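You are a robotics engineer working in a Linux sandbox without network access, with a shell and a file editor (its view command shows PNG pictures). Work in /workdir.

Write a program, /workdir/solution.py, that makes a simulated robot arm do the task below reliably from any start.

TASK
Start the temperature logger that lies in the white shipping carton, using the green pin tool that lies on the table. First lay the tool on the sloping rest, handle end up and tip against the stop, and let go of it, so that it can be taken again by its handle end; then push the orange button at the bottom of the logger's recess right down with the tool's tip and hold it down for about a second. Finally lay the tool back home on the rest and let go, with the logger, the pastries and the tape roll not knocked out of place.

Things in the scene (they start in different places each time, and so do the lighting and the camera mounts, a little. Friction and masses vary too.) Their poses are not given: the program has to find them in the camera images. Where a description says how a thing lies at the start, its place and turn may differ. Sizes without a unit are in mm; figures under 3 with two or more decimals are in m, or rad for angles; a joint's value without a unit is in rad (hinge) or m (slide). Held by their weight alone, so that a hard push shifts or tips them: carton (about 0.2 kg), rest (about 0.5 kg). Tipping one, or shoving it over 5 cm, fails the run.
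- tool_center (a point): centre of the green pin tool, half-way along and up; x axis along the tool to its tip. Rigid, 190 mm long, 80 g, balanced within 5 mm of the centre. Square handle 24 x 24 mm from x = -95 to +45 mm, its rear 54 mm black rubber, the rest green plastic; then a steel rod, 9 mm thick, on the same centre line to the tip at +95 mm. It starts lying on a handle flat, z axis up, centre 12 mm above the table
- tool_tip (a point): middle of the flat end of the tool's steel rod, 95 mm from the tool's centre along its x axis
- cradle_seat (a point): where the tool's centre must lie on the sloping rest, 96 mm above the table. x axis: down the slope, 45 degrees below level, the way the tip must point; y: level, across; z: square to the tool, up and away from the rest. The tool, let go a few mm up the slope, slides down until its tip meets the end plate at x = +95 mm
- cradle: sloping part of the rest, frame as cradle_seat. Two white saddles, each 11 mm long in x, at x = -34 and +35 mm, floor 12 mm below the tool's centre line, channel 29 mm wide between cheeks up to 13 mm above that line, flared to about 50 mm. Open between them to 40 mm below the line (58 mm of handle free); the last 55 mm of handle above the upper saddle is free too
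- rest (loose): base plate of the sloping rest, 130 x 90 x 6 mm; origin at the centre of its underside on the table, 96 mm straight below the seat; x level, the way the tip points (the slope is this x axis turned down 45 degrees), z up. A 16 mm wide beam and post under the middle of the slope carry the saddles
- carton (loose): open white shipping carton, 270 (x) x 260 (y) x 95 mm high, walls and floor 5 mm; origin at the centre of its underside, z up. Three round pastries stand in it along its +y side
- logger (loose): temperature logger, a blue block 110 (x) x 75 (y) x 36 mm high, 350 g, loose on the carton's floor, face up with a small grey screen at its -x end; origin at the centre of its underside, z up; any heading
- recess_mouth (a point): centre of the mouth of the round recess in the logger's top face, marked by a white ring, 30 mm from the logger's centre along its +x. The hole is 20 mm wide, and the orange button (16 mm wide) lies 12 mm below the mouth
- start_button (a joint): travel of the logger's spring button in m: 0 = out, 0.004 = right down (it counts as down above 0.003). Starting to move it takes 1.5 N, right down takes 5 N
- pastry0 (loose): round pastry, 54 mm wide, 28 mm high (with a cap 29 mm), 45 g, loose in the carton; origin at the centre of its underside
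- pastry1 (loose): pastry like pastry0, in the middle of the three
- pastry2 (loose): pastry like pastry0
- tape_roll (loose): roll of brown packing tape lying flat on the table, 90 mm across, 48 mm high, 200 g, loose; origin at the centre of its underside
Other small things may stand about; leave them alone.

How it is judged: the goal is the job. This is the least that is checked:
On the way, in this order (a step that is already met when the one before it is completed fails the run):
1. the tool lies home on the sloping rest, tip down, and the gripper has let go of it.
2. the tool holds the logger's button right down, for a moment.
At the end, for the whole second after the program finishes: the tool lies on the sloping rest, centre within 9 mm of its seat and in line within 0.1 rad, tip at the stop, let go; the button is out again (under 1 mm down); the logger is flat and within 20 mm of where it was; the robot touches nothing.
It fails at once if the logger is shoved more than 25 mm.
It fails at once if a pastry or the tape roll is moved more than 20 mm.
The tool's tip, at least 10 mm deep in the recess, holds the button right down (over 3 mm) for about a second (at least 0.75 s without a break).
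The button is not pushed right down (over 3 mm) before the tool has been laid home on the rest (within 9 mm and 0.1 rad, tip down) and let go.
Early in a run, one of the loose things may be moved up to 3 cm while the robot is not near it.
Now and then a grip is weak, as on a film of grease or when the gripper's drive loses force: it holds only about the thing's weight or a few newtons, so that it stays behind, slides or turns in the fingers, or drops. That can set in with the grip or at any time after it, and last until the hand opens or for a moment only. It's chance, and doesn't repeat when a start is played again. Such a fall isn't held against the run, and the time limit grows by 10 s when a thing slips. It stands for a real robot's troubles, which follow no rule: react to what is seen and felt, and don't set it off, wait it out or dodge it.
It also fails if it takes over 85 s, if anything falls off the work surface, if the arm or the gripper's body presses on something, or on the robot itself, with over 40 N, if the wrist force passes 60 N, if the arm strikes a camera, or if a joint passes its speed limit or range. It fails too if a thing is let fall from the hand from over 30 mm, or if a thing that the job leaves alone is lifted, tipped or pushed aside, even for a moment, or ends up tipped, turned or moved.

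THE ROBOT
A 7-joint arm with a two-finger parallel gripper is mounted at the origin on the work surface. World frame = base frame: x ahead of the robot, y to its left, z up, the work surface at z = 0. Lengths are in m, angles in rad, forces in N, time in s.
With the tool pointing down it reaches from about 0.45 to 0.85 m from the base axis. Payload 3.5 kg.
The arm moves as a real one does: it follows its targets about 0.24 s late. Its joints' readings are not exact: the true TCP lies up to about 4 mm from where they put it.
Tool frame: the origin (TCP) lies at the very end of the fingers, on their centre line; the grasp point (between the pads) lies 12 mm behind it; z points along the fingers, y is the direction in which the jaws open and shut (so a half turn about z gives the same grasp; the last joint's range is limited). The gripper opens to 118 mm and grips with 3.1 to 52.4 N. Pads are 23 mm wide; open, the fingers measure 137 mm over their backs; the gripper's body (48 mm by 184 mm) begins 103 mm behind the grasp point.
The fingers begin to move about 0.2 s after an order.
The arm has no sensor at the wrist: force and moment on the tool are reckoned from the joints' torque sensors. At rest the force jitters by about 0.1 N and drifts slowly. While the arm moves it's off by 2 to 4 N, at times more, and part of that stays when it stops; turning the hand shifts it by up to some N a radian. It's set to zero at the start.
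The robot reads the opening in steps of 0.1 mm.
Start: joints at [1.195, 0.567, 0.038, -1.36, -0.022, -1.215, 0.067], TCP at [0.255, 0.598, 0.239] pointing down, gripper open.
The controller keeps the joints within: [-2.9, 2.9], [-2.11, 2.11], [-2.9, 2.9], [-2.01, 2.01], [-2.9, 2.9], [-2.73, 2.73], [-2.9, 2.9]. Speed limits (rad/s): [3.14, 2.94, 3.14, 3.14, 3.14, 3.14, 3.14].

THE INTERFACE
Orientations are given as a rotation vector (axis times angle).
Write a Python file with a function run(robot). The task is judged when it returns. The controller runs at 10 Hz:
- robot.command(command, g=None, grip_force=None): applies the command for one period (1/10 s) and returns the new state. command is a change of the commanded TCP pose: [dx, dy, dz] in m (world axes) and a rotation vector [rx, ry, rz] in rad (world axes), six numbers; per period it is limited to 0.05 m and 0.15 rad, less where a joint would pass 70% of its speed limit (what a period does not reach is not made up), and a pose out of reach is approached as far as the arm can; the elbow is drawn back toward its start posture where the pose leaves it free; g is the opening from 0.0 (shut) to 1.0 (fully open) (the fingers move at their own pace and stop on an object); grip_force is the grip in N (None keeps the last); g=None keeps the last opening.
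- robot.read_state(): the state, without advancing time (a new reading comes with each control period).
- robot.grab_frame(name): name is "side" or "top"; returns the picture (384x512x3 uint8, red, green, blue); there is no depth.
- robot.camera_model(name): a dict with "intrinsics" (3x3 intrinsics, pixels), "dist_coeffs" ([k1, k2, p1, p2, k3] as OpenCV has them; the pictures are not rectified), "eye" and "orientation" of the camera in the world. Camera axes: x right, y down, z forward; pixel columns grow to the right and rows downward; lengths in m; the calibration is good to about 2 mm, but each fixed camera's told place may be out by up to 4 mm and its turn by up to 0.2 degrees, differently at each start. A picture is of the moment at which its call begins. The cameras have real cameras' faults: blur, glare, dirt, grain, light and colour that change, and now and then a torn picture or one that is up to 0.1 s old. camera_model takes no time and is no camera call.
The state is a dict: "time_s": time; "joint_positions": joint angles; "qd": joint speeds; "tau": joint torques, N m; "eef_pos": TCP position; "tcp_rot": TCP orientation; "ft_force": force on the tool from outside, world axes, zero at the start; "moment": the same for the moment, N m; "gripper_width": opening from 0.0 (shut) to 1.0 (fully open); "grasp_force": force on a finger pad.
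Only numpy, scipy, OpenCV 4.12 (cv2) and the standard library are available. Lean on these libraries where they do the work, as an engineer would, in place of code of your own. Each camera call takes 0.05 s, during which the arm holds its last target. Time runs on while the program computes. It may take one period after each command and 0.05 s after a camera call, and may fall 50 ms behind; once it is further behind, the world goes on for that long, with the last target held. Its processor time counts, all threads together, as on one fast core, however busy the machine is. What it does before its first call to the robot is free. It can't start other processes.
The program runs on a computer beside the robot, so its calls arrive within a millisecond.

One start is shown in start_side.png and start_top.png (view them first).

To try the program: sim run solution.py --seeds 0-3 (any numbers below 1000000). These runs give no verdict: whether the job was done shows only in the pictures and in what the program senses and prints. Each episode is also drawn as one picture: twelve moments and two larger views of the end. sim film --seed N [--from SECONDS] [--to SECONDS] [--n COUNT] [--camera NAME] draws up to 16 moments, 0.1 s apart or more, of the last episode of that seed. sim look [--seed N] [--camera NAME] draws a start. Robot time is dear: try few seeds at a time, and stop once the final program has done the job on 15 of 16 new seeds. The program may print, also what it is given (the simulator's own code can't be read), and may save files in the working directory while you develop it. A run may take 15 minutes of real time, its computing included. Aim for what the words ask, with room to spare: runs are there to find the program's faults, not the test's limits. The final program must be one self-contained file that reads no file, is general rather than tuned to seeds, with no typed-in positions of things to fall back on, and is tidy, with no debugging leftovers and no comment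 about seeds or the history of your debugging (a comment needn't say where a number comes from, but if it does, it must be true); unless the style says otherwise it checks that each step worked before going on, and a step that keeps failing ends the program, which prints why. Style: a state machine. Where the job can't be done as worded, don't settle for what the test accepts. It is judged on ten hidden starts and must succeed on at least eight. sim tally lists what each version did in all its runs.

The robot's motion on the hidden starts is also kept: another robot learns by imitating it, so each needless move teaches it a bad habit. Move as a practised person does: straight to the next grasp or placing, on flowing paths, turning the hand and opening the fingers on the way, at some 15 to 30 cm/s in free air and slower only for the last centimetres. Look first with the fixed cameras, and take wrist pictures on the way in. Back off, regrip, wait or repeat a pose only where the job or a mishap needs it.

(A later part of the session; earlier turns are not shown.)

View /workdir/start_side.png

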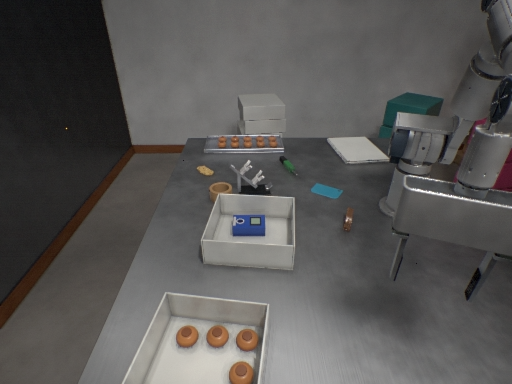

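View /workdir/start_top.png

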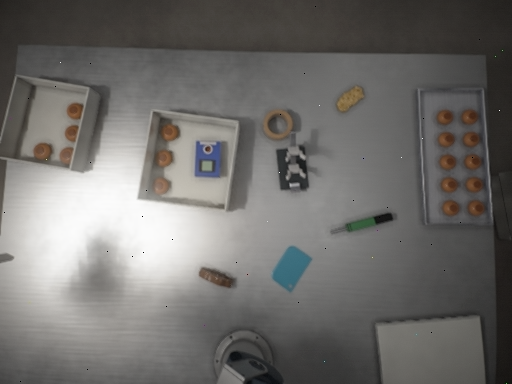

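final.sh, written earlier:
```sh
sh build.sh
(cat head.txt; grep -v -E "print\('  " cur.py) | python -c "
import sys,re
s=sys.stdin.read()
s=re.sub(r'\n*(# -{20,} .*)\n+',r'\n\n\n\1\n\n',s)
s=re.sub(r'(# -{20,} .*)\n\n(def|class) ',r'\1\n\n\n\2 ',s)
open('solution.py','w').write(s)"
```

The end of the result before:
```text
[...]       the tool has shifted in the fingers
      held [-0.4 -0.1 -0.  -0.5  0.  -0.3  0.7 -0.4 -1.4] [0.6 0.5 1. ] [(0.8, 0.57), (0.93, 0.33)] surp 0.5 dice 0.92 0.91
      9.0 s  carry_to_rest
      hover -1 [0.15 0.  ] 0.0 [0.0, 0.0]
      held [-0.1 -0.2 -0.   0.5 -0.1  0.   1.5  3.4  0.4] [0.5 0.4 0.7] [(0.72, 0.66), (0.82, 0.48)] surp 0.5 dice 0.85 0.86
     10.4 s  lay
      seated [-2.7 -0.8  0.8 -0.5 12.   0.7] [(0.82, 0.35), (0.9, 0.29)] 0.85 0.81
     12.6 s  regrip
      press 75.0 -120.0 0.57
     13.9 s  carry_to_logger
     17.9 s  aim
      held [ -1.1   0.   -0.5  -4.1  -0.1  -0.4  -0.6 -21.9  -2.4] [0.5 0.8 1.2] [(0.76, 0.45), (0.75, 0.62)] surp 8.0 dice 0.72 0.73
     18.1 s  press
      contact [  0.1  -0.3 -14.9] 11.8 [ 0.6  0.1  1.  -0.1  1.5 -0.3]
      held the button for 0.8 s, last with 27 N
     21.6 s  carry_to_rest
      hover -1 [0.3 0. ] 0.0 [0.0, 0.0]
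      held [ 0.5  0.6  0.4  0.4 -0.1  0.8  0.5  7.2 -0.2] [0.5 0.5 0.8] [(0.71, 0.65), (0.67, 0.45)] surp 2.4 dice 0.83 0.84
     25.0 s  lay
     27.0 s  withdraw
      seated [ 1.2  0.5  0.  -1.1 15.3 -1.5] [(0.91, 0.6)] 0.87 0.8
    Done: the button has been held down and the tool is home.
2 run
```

```bash
cd /workdir; python - <<'E'
import ast,re,collections
s=open('solution.py').read();t=ast.parse(s)
names=collections.Counter(re.findall(r'[A-Za-z_]\w*',s))
print([n for n,c in names.items() if c==1 and re.search(r'(def %s\b|^%s\b.*=|self\.%s\b[^\n]*=)'%(n,n,n),s,re.M)])
print(len(s.splitlines()))
E
grep -n "print(" solution.py; grep -n -i -E "seed|debug|open\(" solution.py; sed -n '/the state machine/,$p' solution.py
```

```text
[]
1762
1054:            print("  the tool has shifted in the fingers")
1328:            print(f"{self.arm.state['time_s']:5.1f} s  {name}")
1359:                print(f"  bumped into something: {bump.round(1)} N")
1484:                print(f"  held the button for {now - since:.1f} s, last with {force:.0f} N")
1500:            print("  the tool lies where the hand cannot take it")
1566:            print("  the handle has caught on a cheek and pushed the rest along")
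1633:            print("  the tip met too little resistance")
1637:            print("  the tip has missed the recess")
1644:            print("  the button was not held down firmly")
1671:            print("  the grip is weak: putting the tool back")
1760:        print("Done: the button has been held down and the tool is home.")
1762:        print("Giving up:", reason)
1416:    def open(self, opening, lift=None):
1571:            free = self.open(NARROW if self.pressed else MEDIUM)
1574:            free = self.open(WIDEST, lift=scene.seat[:3, 2] * 0.008)
1662:            self.open(MEDIUM)
1717:            self.astride = self.open(MEDIUM)
1730:        self.open(MEDIUM)
# ---------------------------------------------------------------- the state machine

TOUCH_FORCE, FIRM_FORCE, PRESS_FORCES = 8.5, 8.0, (14.0, 21.0)
HOLD_TIME = 0.8             # the arm's lag adds to it
PRESS_GAIN = 7e-5           # m per N of force error, each period
MAX_VISITS = 8


class GiveUp(Exception):
    pass


class Job:
    """Each state is a method that does one step, checks it, and returns the next state."""

    def __init__(self, robot):
        self.arm = Arm(robot)
        self.scene = Scene(robot, self.arm)
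        self.laid = self.pressed = False
        self.astride = False    # the open fingers stand either side of the tool, having just laid it down
        self.taken_at = None    # hand pose at the last closing of the jaws
        self.yaw = 0.0          # turn of the hand between the rest and the logger
        self.side = 1           # to which the tool is rolled for laying
        self.sidestep = 0.0     # correction across the channel, after the handle has caught on a cheek
        self.tip_error = np.zeros(3)    # felt less seen place of the tip, after it has missed the recess
        self.false_alarms = 0   # stops at which the tool was found to be well in hand
        self.wary = False       # there has been a mishap

    def run(self):
        state, visits = self.survey, {}
        while state is not None:
            name = state.__name__
            visits[name] = visits.get(name, 0) + 1
            if visits[name] > MAX_VISITS:
                raise GiveUp(f"step '{name}' keeps failing")
            print(f"{self.arm.state['time_s']:5.1f} s  {name}")
            state = state()

    # Building blocks

    def holding(self):
        return self.arm.width > 0.018

    def limp(self):
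        return self.arm.state["grasp_force"] < GRIP_FORCE / 3

    def grip_failed_early(self):
        """The pads have lost their force while the tool can still be put straight back."""
        return self.limp() and np.linalg.norm(self.arm.hand[:3, 3] - self.taken_at[:3, 3]) < 0.025

    def unreliable(self):
        """The tool keeps shifting in this grip, or has shifted and the pads have not got their force back."""
        return self.scene.slips > (0 if self.limp() else 1)

    def can_press(self):
        G = self.scene.grip
        return not self.unreliable() and -0.09 < apply(G, (0, 0, -PAD_DEPTH))[0] < -0.03 and 0.6 < lean_of(G) < 2.0

    def travel(self, limit=15.0, watch=None):
        """Follows the path, calling `watch` on the way. Stops short, returning False, at a bump over
        `limit` N, if the tool drops, or if `watch` returns False."""
        arm = self.arm
        while arm.remaining > 0:
            arm.tick()
            bump = arm.bump()
            if np.linalg.norm(bump) > limit:
                print(f"  bumped into something: {bump.round(1)} N")
                arm.recoil(0.003 * bump / np.linalg.norm(bump))
                return False
            if (self.scene.grip is not None and not self.holding()) or (watch and not watch()):
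                arm.start()
                return False
        return True

    def carry(self):
        """Follows the path with an eye on the tool."""
        arm, due, doubts = self.arm, self.arm.clock + 0.4, 0

        def watch():
            nonlocal due, doubts
            if self.grip_failed_early():
                return False
            if arm.clock >= due and arm.remaining > 0.3 and self.false_alarms < 2:
                doubts = 0 if self.scene.glance() else doubts + 1
                due = arm.clock + (0 if doubts else 0.45)
            return doubts < 2

        return self.travel(watch=watch)

    def approach(self, goal, pivot=(0, 0, 0)):
        """Plans the empty hand's way down to the goal, over everything that stands on the table.
        After a mishap the last centimetres are felt out."""
        arm = self.arm
        arm.start(pivot)
        here, end = arm.target, moved(goal, UP * 0.04 * self.wary)
        if np.linalg.norm(difference(goal, here) * (1, 1, 0, 0.1, 0.1, 0.1)) < 0.04:
            arm.add(moved(goal, UP * max(here[2, 3] - goal[2, 3], 0)), NEAR)
            arm.add(goal, WARY, 0.005)
            return
        if here[2, 3] < 0.17:
            arm.add(moved(here, UP * (0.185 - here[2, 3])), FAST)
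        arm.add(moved(goal, UP * max(0.185 - goal[2, 3], 0.08)), FAST, 0.04)
        arm.add(end, NEAR, 0.03 if self.wary else 0.07)
        if self.wary:
            arm.add(goal, WARY, 0.006)

    def close(self, shape):
        """Closes the jaws on the tool, with a look at a standing thing meanwhile. False if they find no tool."""
        arm, scene = self.arm, self.scene
        arm.opening, arm.force = 0.0, GRIP_FORCE
        arm.wait()
        scene.track(scene.shoot(), shape, refine=True)
        for _ in range(12):
            width = arm.width
            arm.wait()
            if arm.width < 0.035 and (arm.state["grasp_force"] > GRIP_FORCE / 2 or width - arm.width < 0.0005):
                break
        if not 0.018 < arm.width < 0.036:
            return False
        scene.take()
        self.taken_at, self.sidestep, self.tip_error, self.false_alarms = arm.target, 0.0, np.zeros(3), 0
        return True

    def open(self, opening, lift=None):
        """Opens the jaws, shifting the hand by `lift` meanwhile. False if something stops the fingers."""
        arm = self.arm
        arm.opening, arm.force, self.scene.grip = opening, OPEN_FORCE, None
        arm.start()
        if lift is not None:
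            arm.add(moved(arm.target, lift), SLOW)
        for _ in range(10):
            arm.tick()
            if arm.width > opening - 0.006:
                return True
        return False

    def goal_for(self, tool):
        return self.scene.to_arm(tool) @ self.scene.grip

    def plan_carry(self, height, *legs):
        """Plans a path for the held tool: up until its lower end is at the height, then along the legs.
        A tool that lies close by something is lifted higher, or first drawn out from under it."""
        arm, scene, tool = self.arm, self.scene, self.scene.held
        rise = height - apply(tool, [TIP, -TIP])[:, 2].min()

        def plan(shift, extra):
            arm.start(apply(inv(scene.grip), TIP))
            if shift.any():
                arm.add(moved(arm.target, UP * 0.01), NEAR)
                arm.add(moved(arm.target, shift + UP * 0.015), NEAR, 0.002)
            if rise > 0.005:
                arm.add(moved(arm.target, shift + UP * (rise + extra)), FAST, 0.01)
            for leg in legs:
                arm.add(*leg)

        def cost_of(shift, extra):
            plan(shift, extra)
            hands = np.array([arm.path_at(arm.clock + t) for t in np.arange(0, min(arm.remaining, 2.5), 0.07)])
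            hands = pose(scene.bias) @ hands
            rooms = scene.clearance(hands @ inv(scene.grip), TOOL_POINTS), scene.clearance(hands, HAND_POINTS)
            return sum(crowding(room.min() + max(0.015 - room[0], 0), 0.015) for room in rooms)

        best = np.zeros(3), 0.0
        if tool[2, 3] < 0.03 and (least := cost_of(*best)) > 0.3:
            shifts = np.array([(x, y, 0) for x, y in DRAWS]) @ flat(0, 0, 0, heading(tool))[:3, :3].T
            clutter = scene.clutter_at(np.array([moved(tool, shift) for shift in shifts]), TOOL_POINTS)
            for shift, cost in zip(shifts, 0.2 + 10 * np.linalg.norm(shifts, axis=1) + np.tanh(clutter / 15)):
                if cost < least and (cost := cost + cost_of(shift, 0.03)) < least:
                    best, least = (shift, 0.03), cost
        plan(*best)

    def inspect(self, shape):
        """With the hand at rest: updates the grip and a standing thing's pose. False if the tool is gone."""
        scene = self.scene
        for _ in range(3):
            pictures = scene.shoot()
            scene.track(pictures, shape)
            if not self.holding() or (scene.measure_grip(pictures) and scene.seen[shape]):
                break
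        return self.holding()

    def hold_down(self, zero):
        """Presses until the force has stayed well above the button's for long enough, with a look at the rest."""
        arm, scene = self.arm, self.scene
        arm.send(moved(arm.target, UP * (arm.hand[2, 3] - arm.target[2, 3] - 0.0005)))
        since, firm = arm.state["time_s"], arm.push[2] - zero > FIRM_FORCE
        scene.track(scene.shoot(), REST, refine=True)
        for _ in range(20):
            force, now = arm.push[2] - zero, arm.state["time_s"]
            since, firm = since if firm else now, force > FIRM_FORCE
            if firm and now > since + HOLD_TIME - PERIOD / 2:
                print(f"  held the button for {now - since:.1f} s, last with {force:.0f} N")
                return True
            arm.send(moved(arm.target, UP * PRESS_GAIN * (force - np.clip(force, *PRESS_FORCES))))
        return False

    # The job

    def survey(self):
        return self.pick if self.scene.survey() else self.survey

    def pick(self):
        arm, scene = self.arm, self.scene
        astride, self.astride = self.astride, False
        openings = (MEDIUM,) if astride else (NARROW, MEDIUM, WIDEST) if self.wary else (WIDE, MEDIUM)
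        G, arm.opening, cost = plan_pick(scene, arm.joints, openings)
        if cost > TOO_COSTLY:
            print("  the tool lies where the hand cannot take it")
            return self.survey if self.taken_at is None and not self.wary else self.stand_aside
        goal = scene.to_arm(scene.at[TOOL] @ G)
        if astride:
            arm.start((0, 0, -PAD_DEPTH))
            arm.add(moved(goal, UP * 0.012), NEAR)
            arm.add(goal, SLOW, 0.006)
        else:
            self.approach(goal)
        looks = [] if self.wary or astride else [2.4, 0.8]

        def watch():
            """Things may still be moved while the hand is on its way."""
            nonlocal G
            if looks and arm.remaining < looks[0]:
                looks.pop(0)
                blind = scene.screened(scene.at[TOOL], arm.joints, arm.width) >= 0.5
                pictures = scene.shoot("side" if blind else "top")
                if any([scene.track(pictures, REST), scene.track_tool(pictures)]):
                    room = scene.clearance((scene.at[TOOL] @ G)[None], surface(BODY + fingers(WIDE)))[0]
                    if looks or room < 0.008:
                        G, arm.opening, _ = plan_pick(scene, arm.joints, openings)
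                    arm.amend(scene.to_arm(scene.at[TOOL] @ G))
            return True

        arrived = self.travel(9.0 if self.wary else 15.0, watch)
        if not arrived:
            scene.blocked.append(arm.hand[:3, 3])
        if not (arrived and self.close(REST)):
            return self.back_off
        scene.measure_grip(scene.shoot(), may_slip=False)
        return self.carry_to_rest

    def carry_to_rest(self):
        arm, scene = self.arm, self.scene
        self.side, hover, cost = plan_hover(scene, arm.joints)
        if cost > TOO_COSTLY or self.unreliable():
            return self.set_down
        slips = scene.slips
        over = moved(hover, UP * max(0.155 - apply(hover, TIP)[2], 0.02))
        self.plan_carry(0.145, (self.goal_for(over), FAST, 0.045), (self.goal_for(hover), NEAR, 0.04))
        if not self.carry():
            return self.assess
        arm.settle()
        if not self.inspect(REST):
            return self.search
        if not scene.sure_of(REST):
            return self.uncover
        fits = scene.slips == slips and plan_lay(scene, arm.joints, self.side)[1] < TOO_COSTLY
        return self.lay if fits else self.carry_to_rest

    def lay(self):
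        arm, scene = self.arm, self.scene
        way, _ = plan_lay(scene, arm.joints, self.side)
        above, dipped, home = (self.goal_for(moved(T, scene.seat[:3, 1] * self.sidestep)) for T in way)
        arm.start(inv(scene.grip)[:3, 3])
        arm.add(above, NEAR)
        arm.add(dipped, SLOW, 0.005)
        arm.add(home, SLOW, 0.0005)
        if not self.travel(limit=12.0) and (not self.holding() or (inv(way[-1]) @ scene.held)[2, 3] > 0.004):
            return self.back_off
        rest = scene.at[REST]
        scene.track(scene.shoot("side"), REST)
        shove = inv(rest) @ scene.at[REST]
        if shove[0, 3] < -0.004:
            # The rest turns towards the side on which it is pushed.
            print("  the handle has caught on a cheek and pushed the rest along")
            self.sidestep = np.clip(self.sidestep - 0.003 * np.sign(heading(shove)), -0.006, 0.006)
            return self.back_off
        scene.at[TOOL] = scene.seat
        if self.pressed or scene.grip[0, 3] < -0.04:
            free = self.open(NARROW if self.pressed else MEDIUM)
        else:
            # The fingers have to pass the upper saddle. The hand is rolled, so one of them sinks as they spread.
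            free = self.open(WIDEST, lift=scene.seat[:3, 2] * 0.008)
        if not free:
            return self.back_off
        if self.pressed:
            return self.withdraw
        self.laid = self.astride = any(scene.seated(scene.shoot()) for _ in range(3))
        return self.regrip if self.laid else self.search

    def regrip(self):
        arm, scene = self.arm, self.scene
        grips = np.array([grip(HANDLE_END, 0, lean) for lean in np.radians(np.arange(40, 91, 5))])
        G, self.yaw = plan_press(scene, arm.joints, grips)
        goal = scene.to_arm(scene.seat @ G)
        if self.astride:
            arm.start((0, 0, -PAD_DEPTH))
            arm.add(goal, NEAR)
        else:
            arm.opening = MEDIUM
            self.approach(goal, (0, 0, -PAD_DEPTH))
        self.astride = False
        return self.carry_to_logger if self.travel() and self.close(LOGGER) else self.back_off

    def carry_to_logger(self):
        arm, scene = self.arm, self.scene
        over, hover = (self.goal_for(upright(scene, self.yaw, height)) for height in (0.095, 0.028))
        self.plan_carry(0.135, (over, FAST, 0.035), (hover, NEAR, 0.03))
        if not self.carry():
            return self.assess
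        arm.settle()
        return self.aim

    def aim(self):
        if not self.inspect(LOGGER):
            return self.search
        if not self.can_press():
            return self.carry_to_rest
        if not self.scene.sure_of(LOGGER):
            return self.uncover
        off = np.linalg.norm((apply(self.scene.held, TIP) - self.scene.mouth)[:2])
        return self.press if off < 0.025 else self.carry_to_logger

    def press(self):
        arm, scene = self.arm, self.scene

        def depth():
            return (scene.mouth - apply(scene.held, TIP) - self.tip_error)[2]

        arm.start(apply(inv(scene.grip), TIP))
        legs = (0.005, SLOW, 0.0), (-0.011, FEEL, 0.002), (-BUTTON_DEPTH - 0.008, FEEL / 2, 0.001)
        for height, speed, corner in legs:
            arm.add(self.goal_for(moved(upright(scene, self.yaw, height), -self.tip_error)), speed, corner)
        # The force reading depends on which way the arm last moved, so its zero is taken on the way down.
        free, start, force = [arm.push[2]], depth(), 0.0
        while arm.remaining > 0 and force < TOUCH_FORCE and self.holding():
            arm.tick()
            if start + 0.002 < depth() < -0.006:
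                free.append(arm.push[2])
            force = arm.push[2] - np.median(free[-3:])
        if force < TOUCH_FORCE:
            print("  the tip met too little resistance")
            scene.slips += 1
        elif depth() < 0.0095:
            # The tip stands on the logger's face. An error in its height lies along the side camera's line of sight.
            print("  the tip has missed the recess")
            sight = scene.side.eye - scene.mouth
            self.tip_error = np.clip(depth() + self.tip_error[2], -0.007, 0.007) * sight / sight[2]
        elif self.hold_down(np.median(free[-3:])):
            self.pressed = True
            return self.carry_to_rest
        else:
            print("  the button was not held down firmly")
            scene.slips += 1
        arm.recoil(UP * 0.002)
        return self.back_off

    def withdraw(self):
        arm, scene = self.arm, self.scene
        arm.start()
        jaws = arm.target[:3, 1]
        arm.add(moved(arm.target, (UP - jaws[2] * jaws) * 0.07), NEAR)
        self.travel()
        return None if any(scene.seated(scene.shoot()) for _ in range(3)) else self.search

    # Mishaps

    def back_off(self):
        arm, self.wary = self.arm, True
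        if self.scene.grip is None:
            self.open(MEDIUM)
        arm.start()
        arm.add(moved(arm.target, UP * 0.035), NEAR)
        self.travel(limit=40)
        return self.assess

    def assess(self):
        arm, scene = self.arm, self.scene
        if scene.grip is not None and self.holding() and self.grip_failed_early():
            print("  the grip is weak: putting the tool back")
            arm.add(self.taken_at, NEAR)
            self.travel()
            return self.search
        arm.settle()
        slips = scene.slips
        if scene.grip is None or not self.inspect(REST):
            return self.search
        self.false_alarms += scene.slips == slips
        if self.pressed or not self.laid or not self.can_press():
            return self.carry_to_rest
        if np.linalg.norm((apply(scene.held, TIP) - scene.mouth)[:2]) < 0.015:
            return self.aim
        _, self.yaw = plan_press(scene, arm.joints, scene.grip[None])
        return self.carry_to_logger

    def uncover(self):
        """Swings the held tool aside, just until the top camera sees the thing whose place is in doubt."""
        arm, scene = self.arm, self.scene
        shape = min((REST, LOGGER), key=lambda s: np.linalg.norm((scene.at[s] - scene.held)[:2, 3]))
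        turn = min(np.arange(-0.7, 0.71, 0.1), key=lambda turn: abs(turn) + 3 * scene.screened(
            scene.at[shape], arm.joints + np.eye(7)[0] * turn, arm.width, shape.points[:, None]))
        self.plan_carry(0.16)
        arm.add(flat(0, 0, 0, turn) @ arm.goal, FAST, 0.03)
        if self.travel():
            arm.settle()
            scene.track(scene.shoot(), shape, refine=True)
        return self.assess

    def set_down(self):
        """Lays the tool on the table, to take it again with a grip that suits the rest."""
        arm, scene = self.arm, self.scene
        spot, (touch, *swing) = plan_set_down(scene, arm.joints)
        tool = scene.held
        between = np.array([stepped(tool, difference(spot, tool) * share) for share in (0.33, 0.67)])
        hop = (tool[2, 3] < 0.02 and scene.clutter_at(between, FOOTPRINT).max() < 8
               and scene.clearance(between, FOOTPRINT).min() > 0.015)
        if hop:
            self.plan_carry(0.035, (moved(touch, UP * 0.023), NEAR, 0.012), (touch, SLOW, 0.008))
        else:
            self.plan_carry(0.15, (moved(touch, UP * 0.14), FAST, 0.04), (moved(touch, UP * 0.02), NEAR, 0.04),
                            (touch, SLOW, 0.005))
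        if not self.travel(limit=9.0) and (not self.holding() or arm.hand[2, 3] > touch[2, 3] + 0.025):
            return self.back_off
        scene.at[TOOL] = spot
        if not swing and not scene.slips and arm.hand[2, 3] < touch[2, 3] + 0.008:
            self.astride = self.open(MEDIUM)
            return self.pick if self.astride else self.back_off
        arm.start((0, 0, -PAD_DEPTH))
        for H in swing:
            arm.force = LOOSE_FORCE
            arm.add(H, 2 * SLOW, 0.01)
        self.travel(limit=12.0)
        scene.grip = None
        return self.back_off

    def search(self):
        """Looks for the tool from where the hand is."""
        self.wary = True
        self.open(MEDIUM)
        return self.find_tool(self.scene.shoot(), clear_view=False) or self.stand_aside

    def stand_aside(self):
        """Swings the arm out of the cameras' way and looks again."""
        arm, scene = self.arm, self.scene
        arm.start()
        high = moved(arm.target, UP * max(0.22 - arm.target[2, 3], 0))
        arm.add(high, FAST)
        azimuth, height = (-0.7, 0.24) if np.arctan2(high[1, 3], high[0, 3]) > 0.1 else (0.55, 0.38)
        arm.add(flat(0, 0, height, azimuth) @ pose((0.6, 0, 0), (np.pi, 0, 0)), FAST, 0.04)
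        self.travel(limit=30)
        pictures = scene.shoot()
        scene.track(pictures, REST, refine=True)
        scene.track(pictures, LOGGER)
        return self.find_tool(pictures, clear_view=True) or self.stand_aside

    def find_tool(self, pictures, clear_view):
        scene = self.scene
        if scene.seated(pictures):
            self.laid = True
            return self.withdraw if self.pressed else self.regrip
        if not clear_view and scene.at[TOOL][2, 3] < 0.02 and scene.track_tool(pictures) is not None:
            return self.pick
        return self.pick if scene.locate_tool(pictures, 0.5 if clear_view else 0.0) else None


def run(robot):
    try:
        Job(robot).run()
        print("Done: the button has been held down and the tool is home.")
    except GiveUp as reason:
        print("Giving up:", reason)
```

```bash
cd /workdir; export OPENBLAS_NUM_THREADS=1; sed -i 's/# felt less seen place of the tip, after it has missed the recess/# correction of the tip'"'"'s seen place, after it has missed the recess/' job.py; sh final.sh; awk 'length>120' solution.py; cp solution.py v3.py; cat > v.sh <<'E'
sim run solution.py --seeds $1 | grep -v drawn | python -c "
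import sys,re
for l in sys.stdin:
    l=l.strip()
    if l.startswith('seed'):print('\n'+l,end='')
    elif l.startswith('peaks'):print(' '+l[l.index('{'):])
    elif l!='printed:':print(re.sub(r' s  ',' ',l),end=' | ')
print()"
E
sh v.sh 200-205
```

```text

seed 200: ran (30.92 s, 2.22 s of it while the program computed) {'wrist_N': 31.96, 'joint_speed': 0.42}
0.0 survey | 0.2 pick | 6.5 carry_to_rest | 10.4 lay | 12.8 regrip | 14.8 carry_to_logger | 18.9 aim | 19.2 press | held the button for 0.9 s, last with 21 N | 22.6 carry_to_rest | 26.4 lay | 28.5 withdraw | Done: the button has been held down and the tool is home. | 
seed 201: ran (31.12 s, 2.02 s of it while the program computed) {'wrist_N': 30.38, 'joint_speed': 0.42}
0.0 survey | 0.2 pick | 6.3 carry_to_rest | the tool has shifted in the fingers | 9.4 carry_to_rest | 11.6 lay | 13.8 regrip | 15.4 carry_to_logger | 19.6 aim | 19.7 press | held the button for 0.8 s, last with 25 N | 23.1 carry_to_rest | 26.7 lay | 28.8 withdraw | Done: the button has been held down and the tool is home. | 
seed 202: ran (31.68 s, 1.78 s of it while the program computed) {'wrist_N': 28.84, 'joint_speed': 0.5}
0.0 survey | 0.2 pick | 6.8 carry_to_rest | 6.8 set_down | 9.0 pick | 10.9 carry_to_rest | 13.4 lay | 15.5 regrip | 16.8 carry_to_logger | 20.4 aim | 20.7 press | held the button for 0.8 s, last with 27 N | 24.0 carry_to_rest | 27.2 lay | 29.3 withdraw | Done: the button has been held down and the tool is home. | 
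seed 203: ran (28.85 s, 2.15 s of it while the program computed) {'wrist_N': 14.52, 'joint_speed': 0.36}
0.0 survey | 0.2 pick | 6.7 carry_to_rest | 7.0 assess | the grip is weak: putting the tool back | 7.3 search | 7.8 pick | 8.9 carry_to_rest | 11.8 lay | 13.9 regrip | 15.9 carry_to_logger | 18.6 aim | 18.7 press | held the button for 0.8 s, last with 16 N | 21.9 carry_to_rest | 24.5 lay | 26.4 withdraw | Done: the button has been held down and the tool is home. | 
seed 204: ran (27.91 s, 1.51 s of it while the program computed) {'wrist_N': 29.28, 'joint_speed': 0.44}
0.0 survey | 0.2 pick | 6.2 carry_to_rest | 8.8 lay | 11.1 regrip | 12.5 carry_to_logger | 16.6 aim | 16.7 press | held the button for 0.8 s, last with 21 N | 20.1 carry_to_rest | 23.6 lay | 25.6 withdraw | Done: the button has been held down and the tool is home. | 
seed 205: ran (42.97 s, 5.47 s of it while the program computed) {'wrist_N': 22.17, 'joint_speed': 0.3}
0.0 survey | 0.2 pick | 6.8 carry_to_rest | 9.8 lay | 12.3 search | 12.6 stand_aside | 15.5 stand_aside | 19.0 stand_aside | 22.6 stand_aside | 26.1 stand_aside | 29.9 stand_aside | 33.5 stand_aside | 37.2 stand_aside | Giving up: step 'stand_aside' keeps failing | 6 run |
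```

View /workdir/pics/film_x_205.png

```bash
cd /workdir; cp $(ls -t pics/film_*_205.png | head -1) b.png; sim film --seed 205 --from 10.6 --to 12.6 --n 12 --camera side; cp $(ls -t pics/part_*_205.png | head -1) a.png
```

View /workdir/b.png

View /workdir/a.png

```text
The path /workdir/pics/film_x_205.png does not exist. Please provide a valid path.
```

```text
picture: /workdir/pics/part_6_205.png
```

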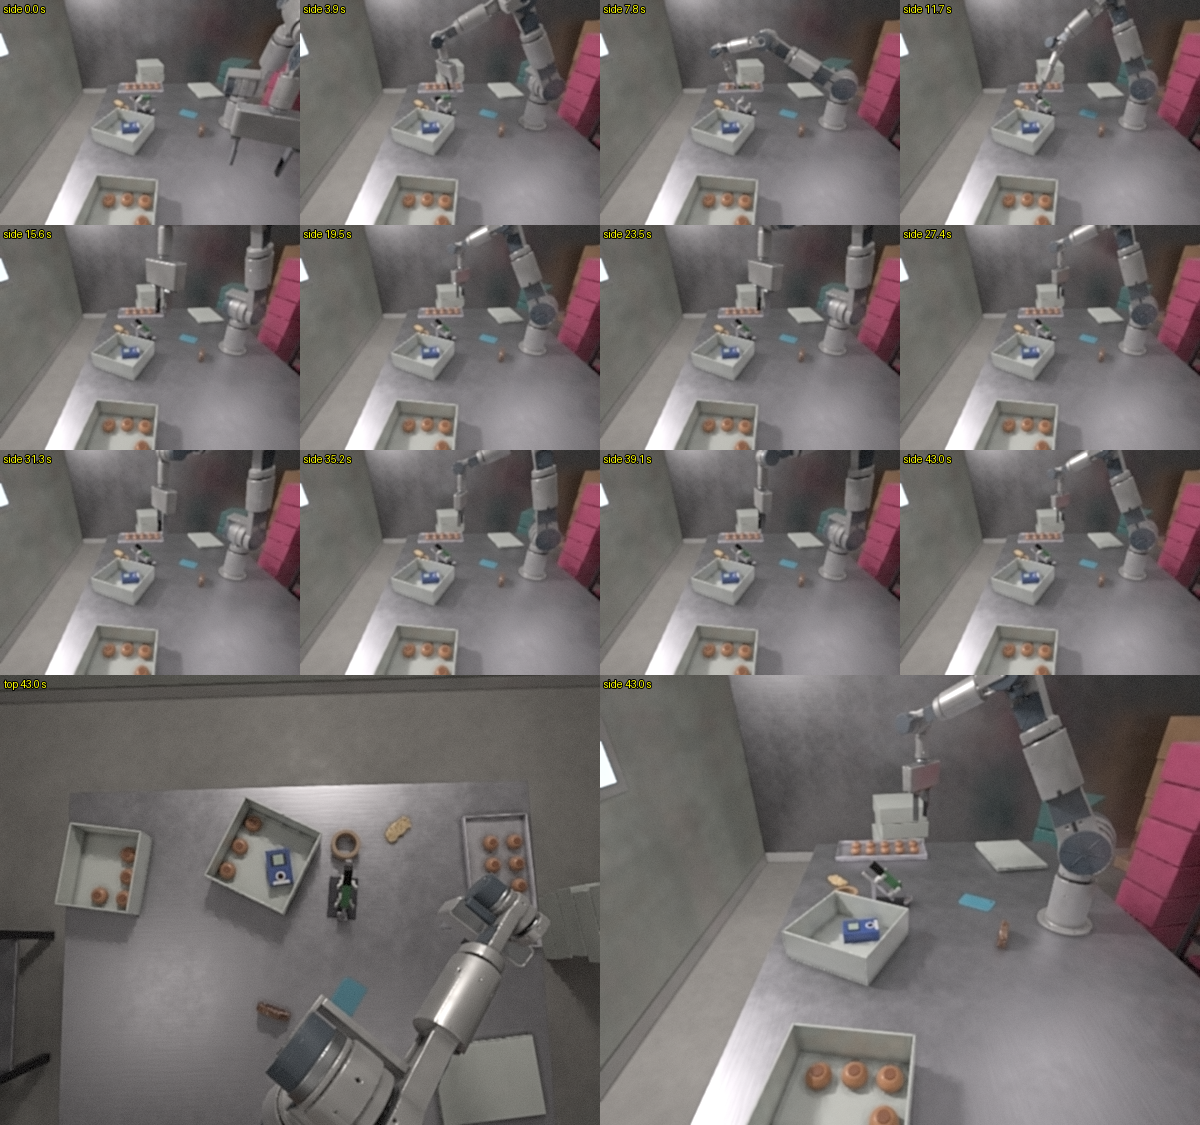

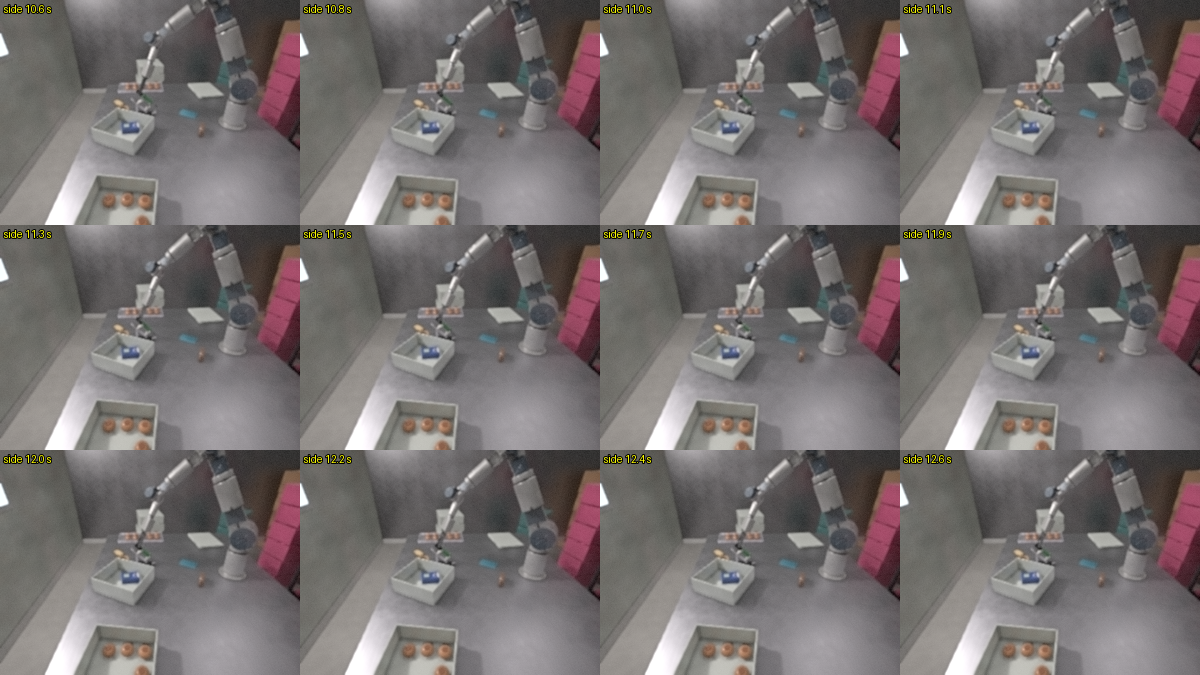

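```bash
cd /workdir; export OPENBLAS_NUM_THREADS=1; sed 's/^MAX_VISITS = 8/MAX_VISITS = 2/' dev.py > dev2.py; sim run dev2.py --seeds 205 | cut -c1-230; python replay.py $(ls -t logs | head -1 | sed 's/.pkl//') a.png 9 >/dev/null 2>&1;  python -c "
import cv2;a=cv2.imread('a.png');cv2.imwrite('b.png',a[:1152])"
```

View /workdir/b.png

```text
seed 205: ran (20.57 s, 2.27 s of it while the program computed)
  peaks (forces smoothed over 0.04 s; joint_speed as a share of its limit): {'wrist_N': 22.01, 'joint_speed': 0.3}
  printed:
    id 21092 []
      0.0 s  survey
      0.2 s  pick
      pick [-66.   0.  -3.] 20.0 0.03 0.07 0.078
      track T ['top'] 0.96 0.96 524.0 [0. 0.]
         -> [-0.  -0.1] -0.0 0.96 False
      patch side 0.69 0.78 [-12.  18.]
      track R ['side'] [-9.8 26.3] -0.015 True
      track T ['side'] 0.71 0.88 111.0 [  5. -11.]
         -> [ 0.1 -6.9] 0.01 0.83 False
      patch side 0.57 0.77 [ 2. -0.]
      held [-0.6  0.8 -0.6 -1.1 -0.1 -0.1 -0.  -0.4 -0.3] [-0.6  0.8 -0.6 -1.1 -0.1 -0.1 -0.  -0.4 -0.3] [1.5 0.7 3.8] [(0.03, 0.47), (0.78, 0.44)] surp 0.2 dice 0.77 0.76
      6.9 s  carry_to_rest
      hover 1 [ 0.   -0.25] 0.32 [0.91, 0.32]
      patch side 0.57 0.78 [-2. -9.]
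      track R ['side', 'top'] [-0.5 -2.7] 0.012 False
      held [-1.  -1.1 -0.2  0.5 -0.   0.6 -0.   6.7  1. ] [-1.  -1.1 -0.3  0.3 -0.1  0.7 -0.1  3.1  0.8] [0.9 0.8 1.6] [(0.31, 0.78), (0.74, 0.43)] surp 0.9 dice 0.86 0.86
      9.8 s  lay
      patch side 0.47 0.67 [3. 2.]
      seated [ 0.5 -1.7  0.5  0.2 -3.4 14.2] [(-0.04, 0.38), (0.75, 0.28)] 0.87 0.85
      seated [ 0.4 -1.5  0.7  0.7 -0.8 17. ] [(-0.03, 0.38), (0.75, 0.28)] 0.81 0.82
      seated [ 0.4 -1.7  0.5  0.3 -1.8 14.8] [(-0.04, 0.38), (0.74, 0.28)] 0.85 0.83
     12.2 s  search
      seated [ 0.4 -1.6  0.7  0.1 -1.4 16.1] [(-0.05, 0.39), (0.76, 0.27)] 0.82 0.83
      located [679.  62. 109.] [55. 71.] [0.57, 0.43]
     12.5 s  stand_aside
      patch side 0.4 0.6 [-2. -6.]
      patch side 0.98 0.99 [0. 0.]
      patch top 1.0 1.0 [ 0. -0.]
      seated [-0.6 -0.6  0.1  0.4 -1.2 25.3] [(-0.28, 0.59), (0.64, 0.9)] 0.87 0.79
      located [ 579. -132.   98.] [-16.   0.] [0.86, 0.81]
     15.4 s  stand_aside
      patch side 0.4 0.61 [3. 2.]
      patch side 0.98 1.0 [0. 0.]
      patch top 1.0 1.0 [ 0. -0.]
      seated [-0.7 -0.5  0.   0.1 -3.1 25.8] [(-0.22, 0.59), (0.68, 0.9)] 0.86 0.8
      located [ 579. -132.   98.] [-16.   2.] [0.9, 0.82]
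    Giving up: step 'stand_aside' keeps failing
seed 205 drawn, picture: /workdir/pics/film_94_205.png
1 run
```

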